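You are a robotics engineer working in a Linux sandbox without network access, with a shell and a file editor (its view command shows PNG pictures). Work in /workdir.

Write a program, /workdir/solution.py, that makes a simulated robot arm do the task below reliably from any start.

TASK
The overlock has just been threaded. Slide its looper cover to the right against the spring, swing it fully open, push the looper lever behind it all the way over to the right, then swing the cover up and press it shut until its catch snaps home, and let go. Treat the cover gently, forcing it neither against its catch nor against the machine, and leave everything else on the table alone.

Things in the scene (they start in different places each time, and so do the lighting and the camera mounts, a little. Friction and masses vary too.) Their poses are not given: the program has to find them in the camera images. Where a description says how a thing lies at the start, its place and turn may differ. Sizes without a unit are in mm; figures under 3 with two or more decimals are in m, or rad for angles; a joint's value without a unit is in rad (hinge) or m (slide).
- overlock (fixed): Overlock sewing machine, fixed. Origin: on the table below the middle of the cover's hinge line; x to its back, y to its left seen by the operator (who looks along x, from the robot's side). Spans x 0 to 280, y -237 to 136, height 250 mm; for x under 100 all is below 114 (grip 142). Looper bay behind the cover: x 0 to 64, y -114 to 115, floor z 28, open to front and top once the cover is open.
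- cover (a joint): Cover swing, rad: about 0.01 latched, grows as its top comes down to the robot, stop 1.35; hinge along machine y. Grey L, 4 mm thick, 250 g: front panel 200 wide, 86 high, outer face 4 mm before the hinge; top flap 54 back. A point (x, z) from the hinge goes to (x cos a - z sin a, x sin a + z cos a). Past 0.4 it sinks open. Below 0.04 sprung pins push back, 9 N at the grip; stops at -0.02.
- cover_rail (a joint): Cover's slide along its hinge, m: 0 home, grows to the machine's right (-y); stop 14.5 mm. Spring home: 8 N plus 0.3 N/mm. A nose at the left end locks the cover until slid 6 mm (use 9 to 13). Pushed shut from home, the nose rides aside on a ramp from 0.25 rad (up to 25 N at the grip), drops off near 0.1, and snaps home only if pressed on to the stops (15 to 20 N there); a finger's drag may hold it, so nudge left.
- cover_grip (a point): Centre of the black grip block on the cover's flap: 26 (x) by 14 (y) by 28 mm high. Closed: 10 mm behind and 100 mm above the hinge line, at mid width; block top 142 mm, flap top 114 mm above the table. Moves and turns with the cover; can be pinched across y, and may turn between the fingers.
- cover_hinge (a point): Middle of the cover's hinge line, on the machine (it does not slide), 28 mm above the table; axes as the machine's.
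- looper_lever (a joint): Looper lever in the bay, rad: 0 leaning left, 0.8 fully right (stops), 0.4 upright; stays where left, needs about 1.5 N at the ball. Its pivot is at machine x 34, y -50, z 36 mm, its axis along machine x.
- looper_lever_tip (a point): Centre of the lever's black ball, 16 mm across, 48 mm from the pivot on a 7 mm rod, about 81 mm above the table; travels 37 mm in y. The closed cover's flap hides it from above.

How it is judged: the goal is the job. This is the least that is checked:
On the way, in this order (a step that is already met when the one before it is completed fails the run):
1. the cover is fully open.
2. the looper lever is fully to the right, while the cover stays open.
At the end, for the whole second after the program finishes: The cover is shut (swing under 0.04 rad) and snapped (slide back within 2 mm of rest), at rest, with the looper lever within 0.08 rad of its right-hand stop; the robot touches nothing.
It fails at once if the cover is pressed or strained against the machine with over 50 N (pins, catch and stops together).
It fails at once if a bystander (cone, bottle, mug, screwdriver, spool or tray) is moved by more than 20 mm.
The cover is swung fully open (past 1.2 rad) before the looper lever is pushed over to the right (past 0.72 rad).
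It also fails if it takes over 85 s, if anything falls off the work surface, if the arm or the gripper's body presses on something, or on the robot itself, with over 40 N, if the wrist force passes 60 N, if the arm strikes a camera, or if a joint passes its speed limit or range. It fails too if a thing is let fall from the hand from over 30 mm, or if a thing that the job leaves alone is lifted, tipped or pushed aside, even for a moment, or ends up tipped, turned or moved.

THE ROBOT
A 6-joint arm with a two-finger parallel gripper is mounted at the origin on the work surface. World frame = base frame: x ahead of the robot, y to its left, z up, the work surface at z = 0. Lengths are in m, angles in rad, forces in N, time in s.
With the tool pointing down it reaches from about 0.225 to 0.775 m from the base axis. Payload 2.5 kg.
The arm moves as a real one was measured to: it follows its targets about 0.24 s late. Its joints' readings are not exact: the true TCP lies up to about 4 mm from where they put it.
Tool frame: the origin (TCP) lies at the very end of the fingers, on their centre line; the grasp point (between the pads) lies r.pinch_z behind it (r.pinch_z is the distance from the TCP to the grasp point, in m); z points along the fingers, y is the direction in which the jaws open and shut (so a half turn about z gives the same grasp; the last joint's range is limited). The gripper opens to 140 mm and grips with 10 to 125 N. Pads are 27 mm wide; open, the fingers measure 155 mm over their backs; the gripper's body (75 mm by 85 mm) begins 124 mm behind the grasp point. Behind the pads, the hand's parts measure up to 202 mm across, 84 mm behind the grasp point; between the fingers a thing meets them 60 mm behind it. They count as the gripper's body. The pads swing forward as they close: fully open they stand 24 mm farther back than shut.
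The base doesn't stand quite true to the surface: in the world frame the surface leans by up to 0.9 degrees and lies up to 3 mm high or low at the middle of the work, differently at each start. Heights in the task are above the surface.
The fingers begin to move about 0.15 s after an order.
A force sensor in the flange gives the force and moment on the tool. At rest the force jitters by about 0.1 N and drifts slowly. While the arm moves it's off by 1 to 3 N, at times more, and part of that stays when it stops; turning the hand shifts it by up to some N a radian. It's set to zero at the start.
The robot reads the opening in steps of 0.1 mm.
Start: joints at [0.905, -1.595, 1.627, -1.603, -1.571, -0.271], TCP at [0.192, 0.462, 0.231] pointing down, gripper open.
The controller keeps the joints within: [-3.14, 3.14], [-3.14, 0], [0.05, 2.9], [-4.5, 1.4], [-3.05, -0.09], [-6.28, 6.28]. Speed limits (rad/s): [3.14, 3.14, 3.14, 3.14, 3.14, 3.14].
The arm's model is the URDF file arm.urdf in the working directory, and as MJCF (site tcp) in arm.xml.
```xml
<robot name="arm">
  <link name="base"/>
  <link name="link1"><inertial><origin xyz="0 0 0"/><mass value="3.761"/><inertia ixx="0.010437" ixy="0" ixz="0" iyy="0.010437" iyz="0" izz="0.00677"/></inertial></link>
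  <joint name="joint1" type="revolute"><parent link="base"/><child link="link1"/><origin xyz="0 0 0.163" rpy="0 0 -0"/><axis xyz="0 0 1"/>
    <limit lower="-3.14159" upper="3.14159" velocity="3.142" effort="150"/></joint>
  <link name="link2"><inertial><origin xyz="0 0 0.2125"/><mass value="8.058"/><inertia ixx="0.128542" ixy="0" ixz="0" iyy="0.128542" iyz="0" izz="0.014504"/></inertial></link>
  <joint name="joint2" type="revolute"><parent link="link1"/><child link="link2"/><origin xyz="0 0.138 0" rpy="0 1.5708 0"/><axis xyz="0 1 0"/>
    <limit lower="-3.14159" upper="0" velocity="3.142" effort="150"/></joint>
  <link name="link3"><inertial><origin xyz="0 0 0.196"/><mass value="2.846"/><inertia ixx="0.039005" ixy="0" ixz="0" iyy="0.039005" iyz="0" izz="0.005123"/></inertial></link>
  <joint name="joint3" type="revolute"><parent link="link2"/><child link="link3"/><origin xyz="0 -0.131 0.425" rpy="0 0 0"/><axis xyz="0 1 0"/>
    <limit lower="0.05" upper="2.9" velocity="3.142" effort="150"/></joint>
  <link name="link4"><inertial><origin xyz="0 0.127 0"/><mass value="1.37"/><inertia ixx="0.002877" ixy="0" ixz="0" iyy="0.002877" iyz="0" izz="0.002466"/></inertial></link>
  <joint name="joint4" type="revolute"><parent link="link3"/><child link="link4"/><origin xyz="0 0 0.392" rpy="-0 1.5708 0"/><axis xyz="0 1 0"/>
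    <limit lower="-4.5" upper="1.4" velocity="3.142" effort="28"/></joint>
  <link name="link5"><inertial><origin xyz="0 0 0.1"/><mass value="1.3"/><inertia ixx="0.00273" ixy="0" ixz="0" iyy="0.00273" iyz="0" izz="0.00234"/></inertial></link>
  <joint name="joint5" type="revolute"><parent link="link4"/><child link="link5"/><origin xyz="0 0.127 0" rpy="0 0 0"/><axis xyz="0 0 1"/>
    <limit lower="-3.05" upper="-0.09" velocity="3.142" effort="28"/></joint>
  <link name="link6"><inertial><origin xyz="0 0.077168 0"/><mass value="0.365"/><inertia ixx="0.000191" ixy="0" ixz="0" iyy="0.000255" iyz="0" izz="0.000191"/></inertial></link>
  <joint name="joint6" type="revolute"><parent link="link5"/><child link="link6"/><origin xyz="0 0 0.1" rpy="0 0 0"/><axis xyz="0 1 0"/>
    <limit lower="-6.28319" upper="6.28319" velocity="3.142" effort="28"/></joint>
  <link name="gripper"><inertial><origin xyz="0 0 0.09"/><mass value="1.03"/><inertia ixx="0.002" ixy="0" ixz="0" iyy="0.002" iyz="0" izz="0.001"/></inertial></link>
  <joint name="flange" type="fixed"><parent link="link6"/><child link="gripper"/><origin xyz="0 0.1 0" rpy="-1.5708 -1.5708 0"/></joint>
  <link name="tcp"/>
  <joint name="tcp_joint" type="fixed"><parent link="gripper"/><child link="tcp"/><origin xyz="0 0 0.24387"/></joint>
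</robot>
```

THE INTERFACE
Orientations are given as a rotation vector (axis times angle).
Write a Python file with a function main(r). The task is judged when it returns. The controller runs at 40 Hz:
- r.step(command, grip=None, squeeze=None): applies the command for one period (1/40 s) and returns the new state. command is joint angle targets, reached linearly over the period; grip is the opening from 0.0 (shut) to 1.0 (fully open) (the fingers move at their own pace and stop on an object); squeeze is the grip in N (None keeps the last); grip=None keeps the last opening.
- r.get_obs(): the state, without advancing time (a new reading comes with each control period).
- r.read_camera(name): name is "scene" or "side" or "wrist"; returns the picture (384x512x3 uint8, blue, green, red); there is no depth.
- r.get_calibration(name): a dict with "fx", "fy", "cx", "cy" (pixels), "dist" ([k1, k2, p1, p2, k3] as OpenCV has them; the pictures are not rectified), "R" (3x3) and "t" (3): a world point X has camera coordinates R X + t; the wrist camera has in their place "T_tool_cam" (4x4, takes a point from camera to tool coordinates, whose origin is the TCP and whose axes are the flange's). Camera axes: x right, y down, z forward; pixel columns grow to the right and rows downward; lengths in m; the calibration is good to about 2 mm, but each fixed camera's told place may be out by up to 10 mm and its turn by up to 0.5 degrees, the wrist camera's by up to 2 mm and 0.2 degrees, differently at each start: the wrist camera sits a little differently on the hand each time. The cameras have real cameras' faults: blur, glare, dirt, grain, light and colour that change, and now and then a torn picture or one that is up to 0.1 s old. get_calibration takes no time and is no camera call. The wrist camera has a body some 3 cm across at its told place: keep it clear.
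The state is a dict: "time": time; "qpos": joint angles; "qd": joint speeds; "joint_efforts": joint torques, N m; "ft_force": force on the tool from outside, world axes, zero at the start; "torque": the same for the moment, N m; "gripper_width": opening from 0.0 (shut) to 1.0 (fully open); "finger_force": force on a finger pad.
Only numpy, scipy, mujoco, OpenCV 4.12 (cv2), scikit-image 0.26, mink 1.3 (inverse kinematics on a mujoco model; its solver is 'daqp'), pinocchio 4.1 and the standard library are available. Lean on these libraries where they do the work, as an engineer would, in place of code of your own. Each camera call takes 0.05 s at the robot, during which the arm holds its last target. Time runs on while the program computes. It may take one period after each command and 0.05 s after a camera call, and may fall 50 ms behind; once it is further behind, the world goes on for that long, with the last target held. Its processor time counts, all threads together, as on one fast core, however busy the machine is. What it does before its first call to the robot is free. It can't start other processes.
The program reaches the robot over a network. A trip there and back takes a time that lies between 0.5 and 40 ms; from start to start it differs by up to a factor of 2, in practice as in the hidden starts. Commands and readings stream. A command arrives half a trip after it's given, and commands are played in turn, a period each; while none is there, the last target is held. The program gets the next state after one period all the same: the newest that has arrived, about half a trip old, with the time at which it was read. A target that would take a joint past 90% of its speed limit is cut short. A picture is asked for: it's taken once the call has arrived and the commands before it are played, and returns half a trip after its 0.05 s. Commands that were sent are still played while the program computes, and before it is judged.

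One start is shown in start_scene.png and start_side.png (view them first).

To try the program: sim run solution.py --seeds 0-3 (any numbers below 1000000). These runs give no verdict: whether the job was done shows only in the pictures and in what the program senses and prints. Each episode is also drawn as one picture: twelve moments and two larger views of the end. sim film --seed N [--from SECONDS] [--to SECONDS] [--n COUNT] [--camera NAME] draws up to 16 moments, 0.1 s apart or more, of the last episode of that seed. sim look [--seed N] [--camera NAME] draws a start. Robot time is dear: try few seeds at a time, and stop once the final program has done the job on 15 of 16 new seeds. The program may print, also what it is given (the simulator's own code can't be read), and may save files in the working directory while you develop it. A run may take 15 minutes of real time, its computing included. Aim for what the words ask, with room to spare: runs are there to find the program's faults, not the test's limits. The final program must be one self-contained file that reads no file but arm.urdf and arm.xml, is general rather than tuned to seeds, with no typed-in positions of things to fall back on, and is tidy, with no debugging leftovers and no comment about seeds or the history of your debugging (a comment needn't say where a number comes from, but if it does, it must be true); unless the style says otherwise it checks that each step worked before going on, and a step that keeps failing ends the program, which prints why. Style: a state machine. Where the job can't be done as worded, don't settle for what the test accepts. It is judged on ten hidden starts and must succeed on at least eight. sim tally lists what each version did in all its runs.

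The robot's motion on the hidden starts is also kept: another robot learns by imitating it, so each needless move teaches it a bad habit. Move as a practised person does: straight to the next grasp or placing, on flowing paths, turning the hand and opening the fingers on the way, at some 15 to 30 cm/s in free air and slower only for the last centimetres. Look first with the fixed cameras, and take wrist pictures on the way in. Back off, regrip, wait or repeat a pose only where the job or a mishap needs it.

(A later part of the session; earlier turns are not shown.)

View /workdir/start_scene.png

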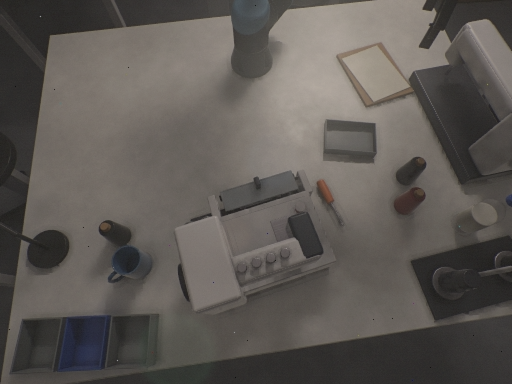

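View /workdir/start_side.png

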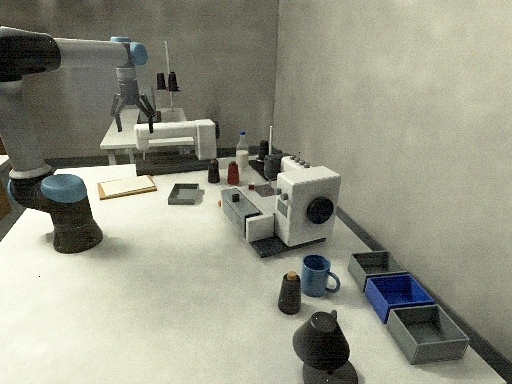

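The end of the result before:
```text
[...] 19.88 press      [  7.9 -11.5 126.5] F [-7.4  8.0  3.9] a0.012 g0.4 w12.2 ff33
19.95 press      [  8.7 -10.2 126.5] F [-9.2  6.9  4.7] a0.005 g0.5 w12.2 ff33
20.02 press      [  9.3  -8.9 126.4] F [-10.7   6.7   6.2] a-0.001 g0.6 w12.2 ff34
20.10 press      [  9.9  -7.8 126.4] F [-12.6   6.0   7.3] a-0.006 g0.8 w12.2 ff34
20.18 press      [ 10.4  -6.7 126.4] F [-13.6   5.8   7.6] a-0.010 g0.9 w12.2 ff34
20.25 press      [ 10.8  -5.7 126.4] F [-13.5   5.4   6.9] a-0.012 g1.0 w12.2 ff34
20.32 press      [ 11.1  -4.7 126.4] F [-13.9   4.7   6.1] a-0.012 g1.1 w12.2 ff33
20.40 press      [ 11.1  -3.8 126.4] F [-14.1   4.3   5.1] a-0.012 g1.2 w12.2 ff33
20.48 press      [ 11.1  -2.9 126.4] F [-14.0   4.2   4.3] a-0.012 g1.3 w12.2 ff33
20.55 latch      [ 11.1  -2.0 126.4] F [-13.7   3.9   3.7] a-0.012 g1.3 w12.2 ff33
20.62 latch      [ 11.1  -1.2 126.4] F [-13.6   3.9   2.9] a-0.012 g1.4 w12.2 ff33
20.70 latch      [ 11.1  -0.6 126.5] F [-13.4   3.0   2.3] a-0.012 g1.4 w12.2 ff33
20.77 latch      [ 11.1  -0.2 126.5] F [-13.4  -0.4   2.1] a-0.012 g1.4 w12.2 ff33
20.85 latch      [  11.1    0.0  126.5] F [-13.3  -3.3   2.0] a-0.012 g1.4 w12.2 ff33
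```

```bash
cd /workdir; sed -n '1,60p;285,560p' solution.py; python3 -m pyflakes solution.py 2>&1 | head; awk 'length>110' solution.py
```

```bash
cd /workdir; sim run solution.py --seeds 1000-1007
```

```text
"""Open an overlock's looper cover, push the looper lever to the right and latch the cover again.

The hand pinches the cover's grip block across the machine's y axis and carries it round the hinge.
A hand pose is (x, y, z, tilt) in the machine's frame: the TCP, and the angle by which the fingers
point from straight down towards the machine's back. Units are m, rad, N and s.
"""
from collections import Counter, deque

import cv2
import mink
import mujoco
import numpy as np
from scipy.optimize import least_squares
from scipy.signal import convolve, windows
from scipy.spatial.transform import Rotation, Slerp

cv2.setNumThreads(1)

# The robot
DT = 1 / 40
LEAD = 0.12                     # targets run this far ahead, which cancels half of the arm's lag
STROKE = 0.140                  # the gripper's full opening
FINGER = 0.0075                 # a fingertip's thickness
ARM_FLEX = FINGER_FLEX = 0.00016    # sideways give under load, m/N

# The machine, in its own frame
HINGE_Z = 0.028
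FLAP_Z = 0.114
FLAP_FRONT, FLAP_BACK, FLAP_HALF = -0.004, 0.054, 0.100
BLOCK_WIDTH = 0.014
LATCHED, OPEN = 0.01, 1.35      # the cover's swing
LEVER_X = 0.034
BALL_RADIUS = 0.008
BALL_LEFT, BALL_RIGHT = -0.050 + 0.048 * np.sin([0.4, -0.4])    # the ball's y at the two stops

# How the hand goes about it
PINCH = (0.010, 0.106)          # middle of the pads' patch on the block: x, z from the hinge
TIP = 0.008                     # the fingers reach this far past that point
TILT_SHUT, TILT_OPEN, TILT_LEVER = np.radians([10, 25, 10])
GAP = 0.040                     # the opening with which the fingers pass over the block
LIGHT_SQUEEZE = 18.0            # lets the block turn between the pads
FIRM_SQUEEZE = 30.0             # for pressing the cover shut
SLIDE = 0.011                   # how far the cover is held aside to clear its catch
PIN_FORCE = 7.5                 # more than this is the sprung pins, not the pads' drag
PRESS_FORCE = 20.0              # pressing slows to a halt at this force
NUDGE_FORCE = 4.0               # to the left, while pressing
PRESS_RATE = 0.13               # the swing's speed, rad/s, as it comes up to the pins
HOVER = np.array([-0.006, 0.0, 0.195, TILT_SHUT])
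OVER_BLOCK = np.array([-0.106, 0.0, 0.122, TILT_OPEN])     # the way over the open cover's flap
OVER_FLAP = np.array([-0.045, -0.006, 0.124, np.radians(19)])
SAME_PLACE = 0.0015             # two sightings this close count as the same
ATTEMPTS = 3


class Failure(Exception):
    """A step did not work."""


# ---------------------------------------------------------------------------------------- vision

        """Go straight from wherever the hand is to a pose, turning it on the way."""
        start = self.commanded.get_transform_frame_to_world("tcp", "site").as_matrix()
        goal, turn = self.in_world(pose)
        turning = Slerp([0, 1], Rotation.concatenate([Rotation.from_matrix(start[:3, :3]), turn]))
        for point in route(np.r_[start[:3, 3], 0], [(np.r_[goal, 1], speed)], blend=0.7):
            self.command(point[:3], turning(np.clip(point[3], 0, 1)), limit)
        self.pose = np.array(pose)

    def adopt(self, place):
        """Take a new estimate of the machine's place; the hand stays where it is."""
        frame = machine_frame(*place)
        if self.pose is not None:
            self.pose[:3] = transform(np.linalg.inv(frame) @ self.frame, self.pose[:3])
        self.frame = frame

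    def scene_view(self):
        calibration = self.robot.get_calibration("scene")
        picture = np.median([self.robot.read_camera("scene") for _ in range(3)], 0).astype(np.uint8)
        pose = np.eye(4)
        pose[:3, :3], pose[:3, 3] = calibration["R"], calibration["t"]
        return View(picture, calibration, pose)

    def wrist_view(self):
        calibration = self.robot.get_calibration("wrist")
        picture = self.robot.read_camera("wrist")
        camera = self.tool(self.robot.get_obs()) @ calibration["T_tool_cam"]
        return View(picture, calibration, np.linalg.inv(camera))


# --------------------------------------------------------------------------------- state machine

class Job:
    """A state is a method that does one step, checks it, and returns the next state.

    A state that fails raises Failure and the job goes on in that state's recovery state.
    """

    def __init__(self, arm):
        self.arm = arm
        self.place = None       # the machine's x, y, z and yaw as the cameras give them
        self.swing = LATCHED    # where the hand is on its arc round the hinge
        self.give = 0.0         # how far it has yielded outwards from that arc
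        self.aside = 0.0        # the hand's y that holds the cover clear of its catch
        self.press_force = PRESS_FORCE
        self.recovery = {
            self.find_machine: self.find_machine,
            self.measure_cover: self.measure_cover,
            self.take_grip: self.start_over,
            self.unlock: self.start_over,
            self.swing_open: self.resume_opening,
            self.push_lever: self.leave_bay,
            self.regrip: self.leave_block,
            self.swing_shut: self.resume_shutting,
            self.press: self.press_again,
            self.latch: self.press_again,
            self.confirm: self.retake_grip,
        }

    def run(self):
        state, failures = self.find_machine, Counter()
        while state is not None:
            try:
                state = state()
            except Failure as why:
                failures[state] += 1
                print(f"{state.__name__} failed: {why}")
                if failures[state] == ATTEMPTS or state not in self.recovery:
                    print(f"Giving up at {state.__name__}: the job is not done.")
                    return
                state = self.recovery[state]
        print("Done: the lever is over to the right and the cover is shut and latched.")

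    # Shared actions

    def sight_cover(self):
        """The machine's place, from two wrist pictures of the shut cover that agree."""
        view = self.arm.wrist_view()
        rough, score = search_cover(view, self.place[:2], (0.035, 0.035),
                                    self.place[3] + np.radians([-5, -2.5, 0, 2.5, 5]), 0.002)
        rough[2] = self.place[2]
        fits = []
        for _ in range(4):
            place, agreement = fit_flap(view, rough)
            if score > 0.3 and agreement > 0.35 and abs(place[2]) < 0.015:
                for other in fits:
                    if np.linalg.norm(place[:3] - other[:3]) < SAME_PLACE:
                        return (place + other) / 2
                fits.append(place)
            view = self.arm.wrist_view()
        raise Failure("the wrist camera does not show the shut cover clearly")

    def flap_offset(self):
        """The flap's x and y from where it lay, latched, at the start."""
        return (self.sight_cover() - self.place)[:3] @ self.arm.frame[:3, :2]

    def pinch(self, swing):
        arm = self.arm
        arm.gap, arm.squeeze = 0.0, LIGHT_SQUEEZE
        arm.hold(0.15)
        arm.tare()
        arm.hold(0.7, until=lambda: arm.has_block)
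        arm.hold(0.1)
        if not arm.has_block:
            raise Failure(f"the fingers closed to {arm.opening * 1000:.1f} mm, not on the block")
        self.swing, self.give = swing, 0.0

    def release(self):
        arm = self.arm
        arm.gap = GAP
        arm.hold(0.8, until=lambda: arm.opening > BLOCK_WIDTH + 0.006)
        if arm.opening < BLOCK_WIDTH + 0.006:
            raise Failure("the fingers did not open")

    def carry(self, swing, y, limit=np.inf):
        """One period on the arc, yielding to any pull or push along the line to the hinge."""
        bearing = swing - np.arctan2(*PINCH)
        outward = self.arm.force @ [-np.sin(bearing), 0, np.cos(bearing)]
        self.give = np.clip(self.give + 0.0003 * DT * outward, -0.007, 0.007)
        self.swing = swing
        self.arm.step(holding(swing, y, self.give), limit)

    def shift(self, swing, y, duration, limit=np.inf):
        """Carry the block smoothly to another swing and y."""
        start = np.array([self.swing, self.arm.pose[1]])
        for u in ease(phases(duration)):
            self.carry(*(start + u * ([swing, y] - start)), limit)

    def clear_of_catch(self, swing):
        """The hand's y on the arc: aside while the nose is near the catch, home further out."""
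        return self.aside * (1 - ease((swing - 0.35) / 0.7))

    def cover_slide(self):
        """How far the pinched cover is to the right of home."""
        return -self.arm.position[1] - FINGER_FLEX * self.arm.force[1]

    # The job's states

    def find_machine(self):
        place, score = search_cover(self.arm.scene_view(), (0.55, 0.0), (0.18, 0.28),
                                    np.radians(np.arange(-48, 49, 4)), 0.004)
        if score < 0.45:
            raise Failure("the scene camera does not show the overlock's cover")
        self.place = place
        self.arm.adopt(place)
        return self.approach

    def approach(self):
        self.arm.gap = GAP
        self.arm.travel(HOVER, 0.28, limit=30)
        self.arm.hold(0.1)
        return self.measure_cover

    def measure_cover(self):
        self.place = self.sight_cover()
        self.arm.adopt(self.place)
        return self.take_grip

    def take_grip(self):
        arm = self.arm
        arm.tare()
        arm.travel(holding(LATCHED), 0.15, limit=12)
        self.pinch(LATCHED)
        # The spring's preload keeps the cover home, so the side force shows the camera's error.
        error = arm.force[1] * (ARM_FLEX + FINGER_FLEX)
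        if abs(error) > 0.007:
            raise Failure(f"the block is {error * 1000:.0f} mm off the fingers' middle")
        arm.adopt(self.place + np.r_[error * arm.frame[:3, 1], 0])
        return self.unlock

    def unlock(self):
        arm = self.arm
        self.aside = -SLIDE - 13.0 * (ARM_FLEX + FINGER_FLEX)   # the spring takes some 13 N
        self.shift(LATCHED, self.aside, 0.7, limit=30)
        arm.hold(0.15)
        if self.cover_slide() < 0.009:
            self.aside -= min(SLIDE - self.cover_slide(), 0.003)
            self.shift(LATCHED, self.aside, 0.3, limit=30)
            arm.hold(0.15)
        if not arm.has_block or self.cover_slide() < 0.008:
            raise Failure(f"the cover slid only {self.cover_slide() * 1000:.1f} mm")
        return self.swing_open

    def swing_open(self):
        arm, start, end = self.arm, self.swing, OPEN - 0.02
        for swing in start + (end - start) * ease(phases(2.0 * np.sqrt(abs(end - start) / OPEN))):
            self.carry(swing, self.clear_of_catch(swing), limit=30)
            if swing < 0.15 and arm.force[0] > 13:
                raise Failure("the catch still holds the cover")
        if not arm.has_block:
            raise Failure("the block slipped from the fingers")
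        self.release()
        return self.push_lever

    def push_lever(self):
        arm = self.arm
        start, stop = beside_ball(BALL_LEFT + 0.008), beside_ball(BALL_RIGHT)
        legs = [(OVER_BLOCK, 0.20), (OVER_FLAP, 0.22), (shifted(start, x=-0.012, z=0.012), 0.20),
                (start, 0.10), (shifted(stop, y=0.004), 0.07), (shifted(stop, y=-0.007), 0.01)]
        arm.tare()
        drag = deque(maxlen=8)      # the side force while the lever is still moving
        for pose in route(arm.pose, legs):
            arm.step(pose, limit=15)
            if pose[2] > 0.100:
                arm.gap = 0.0
            if pose[1] > stop[1] + 0.005:
                drag.append(arm.force[1])
            elif arm.force[1] > np.median(drag) + 2.5:
                break
        else:
            raise Failure("the fingers did not feel the lever's stop")
        short = arm.position[1] + FINGER_FLEX * arm.force[1] - stop[1]
        if short > 0.003:
            raise Failure(f"the lever stuck {short * 1000:.1f} mm short of its stop")
        return self.regrip

    def regrip(self):
        arm, grip = self.arm, holding(OPEN)
        legs = [(shifted(arm.pose, x=-0.004, y=0.006, z=0.003), 0.10), (OVER_FLAP, 0.22),
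                (OVER_BLOCK, 0.22), (shifted(grip, x=-0.002, z=0.015), 0.20), (grip, 0.08)]
        for pose in route(arm.pose, legs):
            arm.step(pose, limit=20)
            if pose[2] > 0.100:
                arm.gap = GAP
        self.pinch(OPEN)
        return self.swing_shut

    def swing_shut(self):
        start, end = self.swing, 0.03
        for swing in start + (end - start) * ease(phases(2.0 * np.sqrt(abs(end - start) / OPEN))):
            if swing < 0.1 and self.swing - swing < PRESS_RATE * DT:
                break
            self.carry(swing, self.clear_of_catch(swing), limit=30)
        if not self.arm.has_block:
            raise Failure("the block slipped from the fingers")
        return self.press

    def press(self):
        """Press through the sprung pins, leaning the nose on the catch, until it goes in.

        Hard on its stops the cover would stick, so it goes deeper only while the catch bars it.
        """
        arm, deep_enough = self.arm, None
        arm.squeeze = FIRM_SQUEEZE
        for _ in phases(4.0):
            push, sideways = -arm.force[0], arm.force[1]
            if push > PIN_FORCE and self.cover_slide() < 0.002:
                return self.latch
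            if self.swing < -0.17 or not arm.has_block:
                break
            if push > PIN_FORCE and deep_enough is None:
                deep_enough = self.swing - 0.022
            forward = PRESS_RATE * np.clip((self.press_force - push) / 16, -0.5, 1)
            barred = sideways < -NUDGE_FORCE / 3
            if deep_enough is not None and self.swing < deep_enough and not barred:
                forward = min(forward, 0.0)
            left = np.clip(0.0014 * (sideways + NUDGE_FORCE), -0.02, 0.02)
            self.carry(self.swing - forward * DT, arm.pose[1] + left * DT, limit=38)
        raise Failure(f"the catch did not snap: the cover is {self.cover_slide() * 1000:.1f} mm from home")

    def latch(self):
        """Follow the spring to the left, so that the fingers cannot keep the cover from home."""
        arm = self.arm
        while arm.pose[1] < 0.0005 and arm.force[1] > -7:
            self.carry(self.swing, arm.pose[1] + 0.012 * DT, limit=38)
        arm.hold(0.15)
        if self.cover_slide() > 0.002:
            raise Failure(f"the cover stays {self.cover_slide() * 1000:.1f} mm from home")
        return self.let_go

    def let_go(self):
        self.release()
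        self.arm.move([(HOVER, 0.18)], limit=30)
        self.arm.hold(0.15)
        return self.confirm

    def confirm(self):
        outward = view.pixels(transform(frame, points + 0.001 * normals)) - view.pixels(transform(frame, points))
```

```text
seed 1000: ran (18.02 s, 0.12 s of it while the program computed)
  peaks (forces smoothed over 0.04 s; joint_speed as a share of its limit): {'wrist_N': 15.67, 'joint_speed': 0.31}
  printed:
    Done: the lever is over to the right and the cover is shut and latched.
seed 1001: ran (18.23 s, 0.33 s of it while the program computed)
  peaks (forces smoothed over 0.04 s; joint_speed as a share of its limit): {'wrist_N': 16.23, 'joint_speed': 0.29}
  printed:
    Done: the lever is over to the right and the cover is shut and latched.
seed 1002: ran (18.27 s, 0.24 s of it while the program computed)
  peaks (forces smoothed over 0.04 s; joint_speed as a share of its limit): {'wrist_N': 16.02, 'joint_speed': 0.26}
  printed:
    Done: the lever is over to the right and the cover is shut and latched.
seed 1003: ran (18.57 s, 0.34 s of it while the program computed)
  peaks (forces smoothed over 0.04 s; joint_speed as a share of its limit): {'wrist_N': 18.85, 'joint_speed': 0.28}
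  printed:
    Done: the lever is over to the right and the cover is shut and latched.
seed 1004: ran (18.25 s, 0.28 s of it while the program computed)
  peaks (forces smoothed over 0.04 s; joint_speed as a share of its limit): {'wrist_N': 18.53, 'joint_speed': 0.33}
  printed:
    Done: the lever is over to the right and the cover is shut and latched.
seed 1005: ran (17.73 s, 0.12 s of it while the program computed)
  peaks (forces smoothed over 0.04 s; joint_speed as a share of its limit): {'wrist_N': 20.37, 'joint_speed': 0.29}
  printed:
    Done: the lever is over to the right and the cover is shut and latched.
seed 1006: ran (18.33 s, 0.36 s of it while the program computed)
  peaks (forces smoothed over 0.04 s; joint_speed as a share of its limit): {'wrist_N': 18.16, 'joint_speed': 0.24}
  printed:
    Done: the lever is over to the right and the cover is shut and latched.
seed 1007: ran (18.47 s, 0.35 s of it while the program computed)
  peaks (forces smoothed over 0.04 s; joint_speed as a share of its limit): {'wrist_N': 16.07, 'joint_speed': 0.25}
  printed:
    Done: the lever is over to the right and the cover is shut and latched.
seed 1000 drawn, picture: /workdir/pics/film_38_1000.png
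seed 1001 drawn, picture: /workdir/pics/film_38_1001.png
seed 1002 drawn, picture: /workdir/pics/film_38_1002.png
seed 1003 drawn, picture: /workdir/pics/film_38_1003.png
seed 1004 drawn, picture: /workdir/pics/film_38_1004.png
seed 1005 drawn, picture: /workdir/pics/film_38_1005.png
seed 1006 drawn, picture: /workdir/pics/film_38_1006.png
seed 1007 drawn, picture: /workdir/pics/film_38_1007.png
8 run
```

```bash
cd /workdir; sim run solution.py --seeds 1008-1015; python3 -c "
import cv2,glob,numpy as np
ims=[cv2.resize(cv2.imread(sorted(glob.glob(f'pics/film_*_{s}.png'))[-1])[675:,:600],(480,360)) for s in range(1000,1016)]
cv2.imwrite('a.png',np.vstack([np.hstack(ims[k:k+4]) for k in range(0,16,4)]))"; sim tally
```

View /workdir/a.png

View /workdir/pics/film_38_1005.png

```text
seed 1008: ran (18.48 s, 0.35 s of it while the program computed)
  peaks (forces smoothed over 0.04 s; joint_speed as a share of its limit): {'wrist_N': 18.04, 'joint_speed': 0.3}
  printed:
    Done: the lever is over to the right and the cover is shut and latched.
seed 1009: ran (18.46 s, 0.13 s of it while the program computed)
  peaks (forces smoothed over 0.04 s; joint_speed as a share of its limit): {'wrist_N': 16.65, 'joint_speed': 0.27}
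  printed:
    Done: the lever is over to the right and the cover is shut and latched.
seed 1010: ran (18.31 s, 0.12 s of it while the program computed)
  peaks (forces smoothed over 0.04 s; joint_speed as a share of its limit): {'wrist_N': 16.12, 'joint_speed': 0.24}
  printed:
    Done: the lever is over to the right and the cover is shut and latched.
seed 1011: ran (18.07 s, 0.21 s of it while the program computed)
  peaks (forces smoothed over 0.04 s; joint_speed as a share of its limit): {'wrist_N': 17.81, 'joint_speed': 0.25}
  printed:
    Done: the lever is over to the right and the cover is shut and latched.
seed 1012: ran (18.03 s, 0.16 s of it while the program computed)
  peaks (forces smoothed over 0.04 s; joint_speed as a share of its limit): {'wrist_N': 17.06, 'joint_speed': 0.32}
  printed:
    Done: the lever is over to the right and the cover is shut and latched.
seed 1013: ran (18.27 s, 0.18 s of it while the program computed)
  peaks (forces smoothed over 0.04 s; joint_speed as a share of its limit): {'wrist_N': 18.82, 'joint_speed': 0.28}
  printed:
    Done: the lever is over to the right and the cover is shut and latched.
seed 1014: ran (18.54 s, 0.13 s of it while the program computed)
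  peaks (forces smoothed over 0.04 s; joint_speed as a share of its limit): {'wrist_N': 16.42, 'joint_speed': 0.24}
  printed:
    Done: the lever is over to the right and the cover is shut and latched.
seed 1015: ran (17.92 s, 0.12 s of it while the program computed)
  peaks (forces smoothed over 0.04 s; joint_speed as a share of its limit): {'wrist_N': 15.88, 'joint_speed': 0.34}
  printed:
    Done: the lever is over to the right and the cover is shut and latched.
seed 1008 drawn, picture: /workdir/pics/film_46_1008.png
seed 1009 drawn, picture: /workdir/pics/film_46_1009.png
seed 1010 drawn, picture: /workdir/pics/film_46_1010.png
seed 1011 drawn, picture: /workdir/pics/film_46_1011.png
seed 1012 drawn, picture: /workdir/pics/film_46_1012.png
seed 1013 drawn, picture: /workdir/pics/film_46_1013.png
seed 1014 drawn, picture: /workdir/pics/film_46_1014.png
seed 1015 drawn, picture: /workdir/pics/film_46_1015.png
8 run
version 1, probe.py: 12 runs, on seeds 0-11; peak wrist force 0 N, highest fall 0 mm, largest shift of a thing to be left alone 0 mm
version 2, ex.py: 3 runs, on seeds 0,3,8; peak wrist force 1 N, highest fall 0 mm, largest shift of a thing to be left alone 0 mm
version 3, dev.py: 1 runs, on seeds 2; peak wrist force 31 N, highest fall 0 mm, largest shift of a thing to be left alone 0 mm
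version 4, dev.py: 1 runs, on seeds 2; peak wrist force 40 N, highest fall 0 mm, largest shift of a thing to be left alone 0 mm
version 5, dev.py: 3 runs, on seeds 0,8,11; peak wrist force 41 N, highest fall 0 mm, largest shift of a thing to be left alone 0 mm
version 6, dev.py: 2 runs, on seeds 0,11; peak wrist force 18 N, highest fall 0 mm, largest shift of a thing to be left alone 0 mm
version 7, dev.py: 6 runs, on seeds 20-25; peak wrist force 20 N, highest fall 0 mm, largest shift of a thing to be left alone 0 mm
version 8, dev.py: 1 runs, on seeds 26; peak wrist force 40 N, highest fall 0 mm, largest shift of a thing to be left alone 0 mm
version 9, dev.py: 1 runs, on seeds 26; peak wrist force 16 N, highest fall 0 mm, largest shift of a thing to be left alone 0 mm
version 10, solution.py as it stands: 16 runs, on seeds 1000-1015; peak wrist force 20 N, highest fall 0 mm, largest shift of a thing to be left alone 0 mm
```

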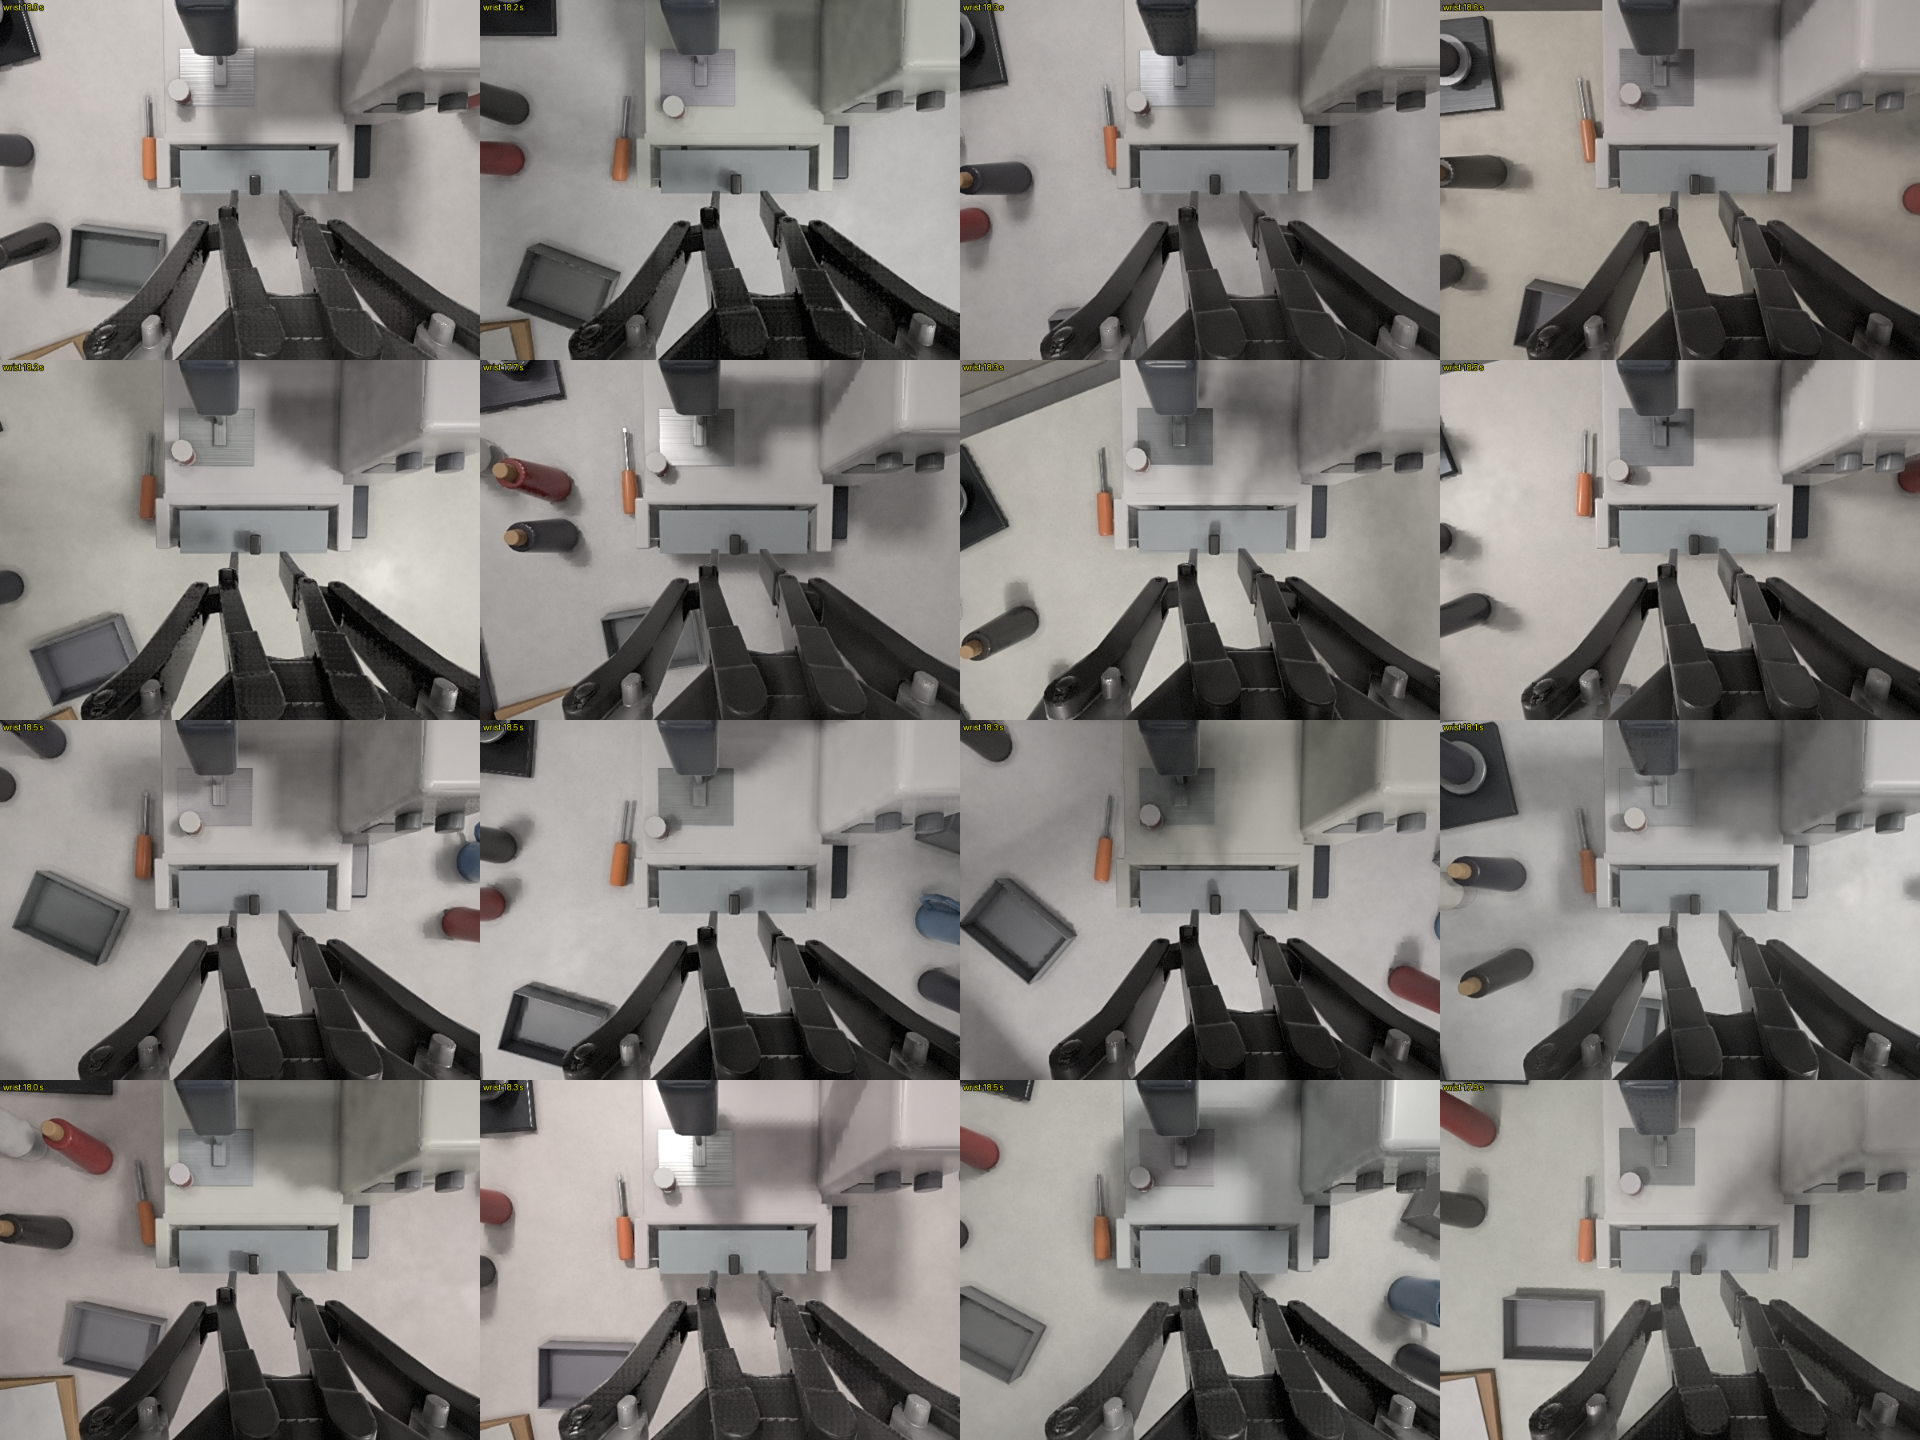

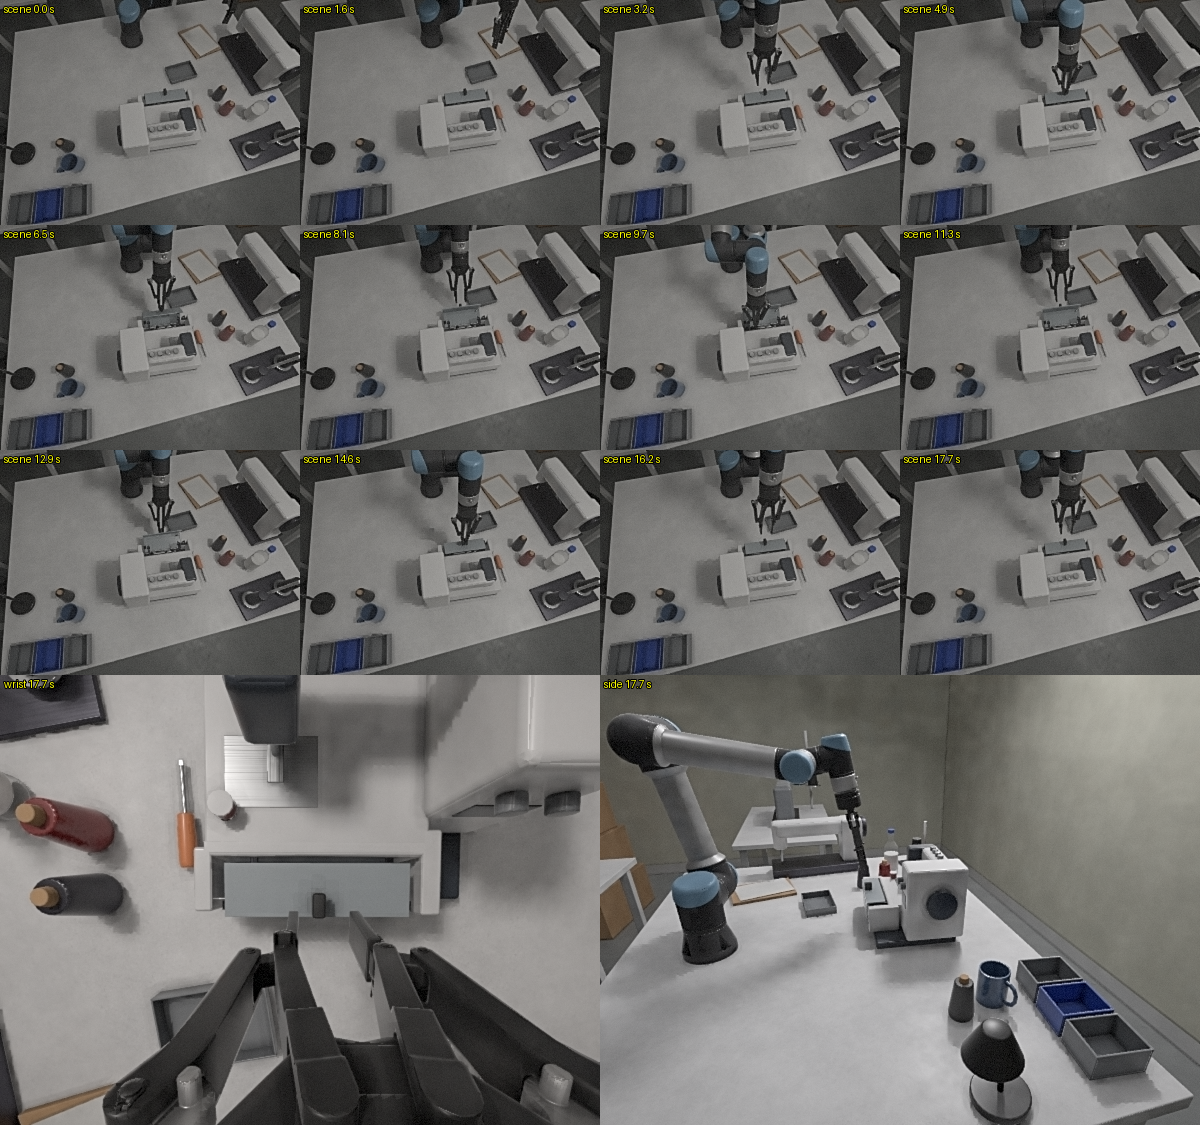

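```bash
cd /workdir; rm -rf data __pycache__ a.png b.png out.txt probe.py common.py coarse.py head.py tail.py ex.py part1.py part2.py devtail.py dev.py inject.py plot.py pics.py t1.py t2.py t3.py t4.py; ls; sim tally | tail -1
```

```text
arm.urdf
arm.xml
ident.py
pics
solution.py
start_scene.png
start_side.png
version 10, solution.py as it stands: 16 runs, on seeds 1000-1015; peak wrist force 20 N, highest fall 0 mm, largest shift of a thing to be left alone 0 mm
```

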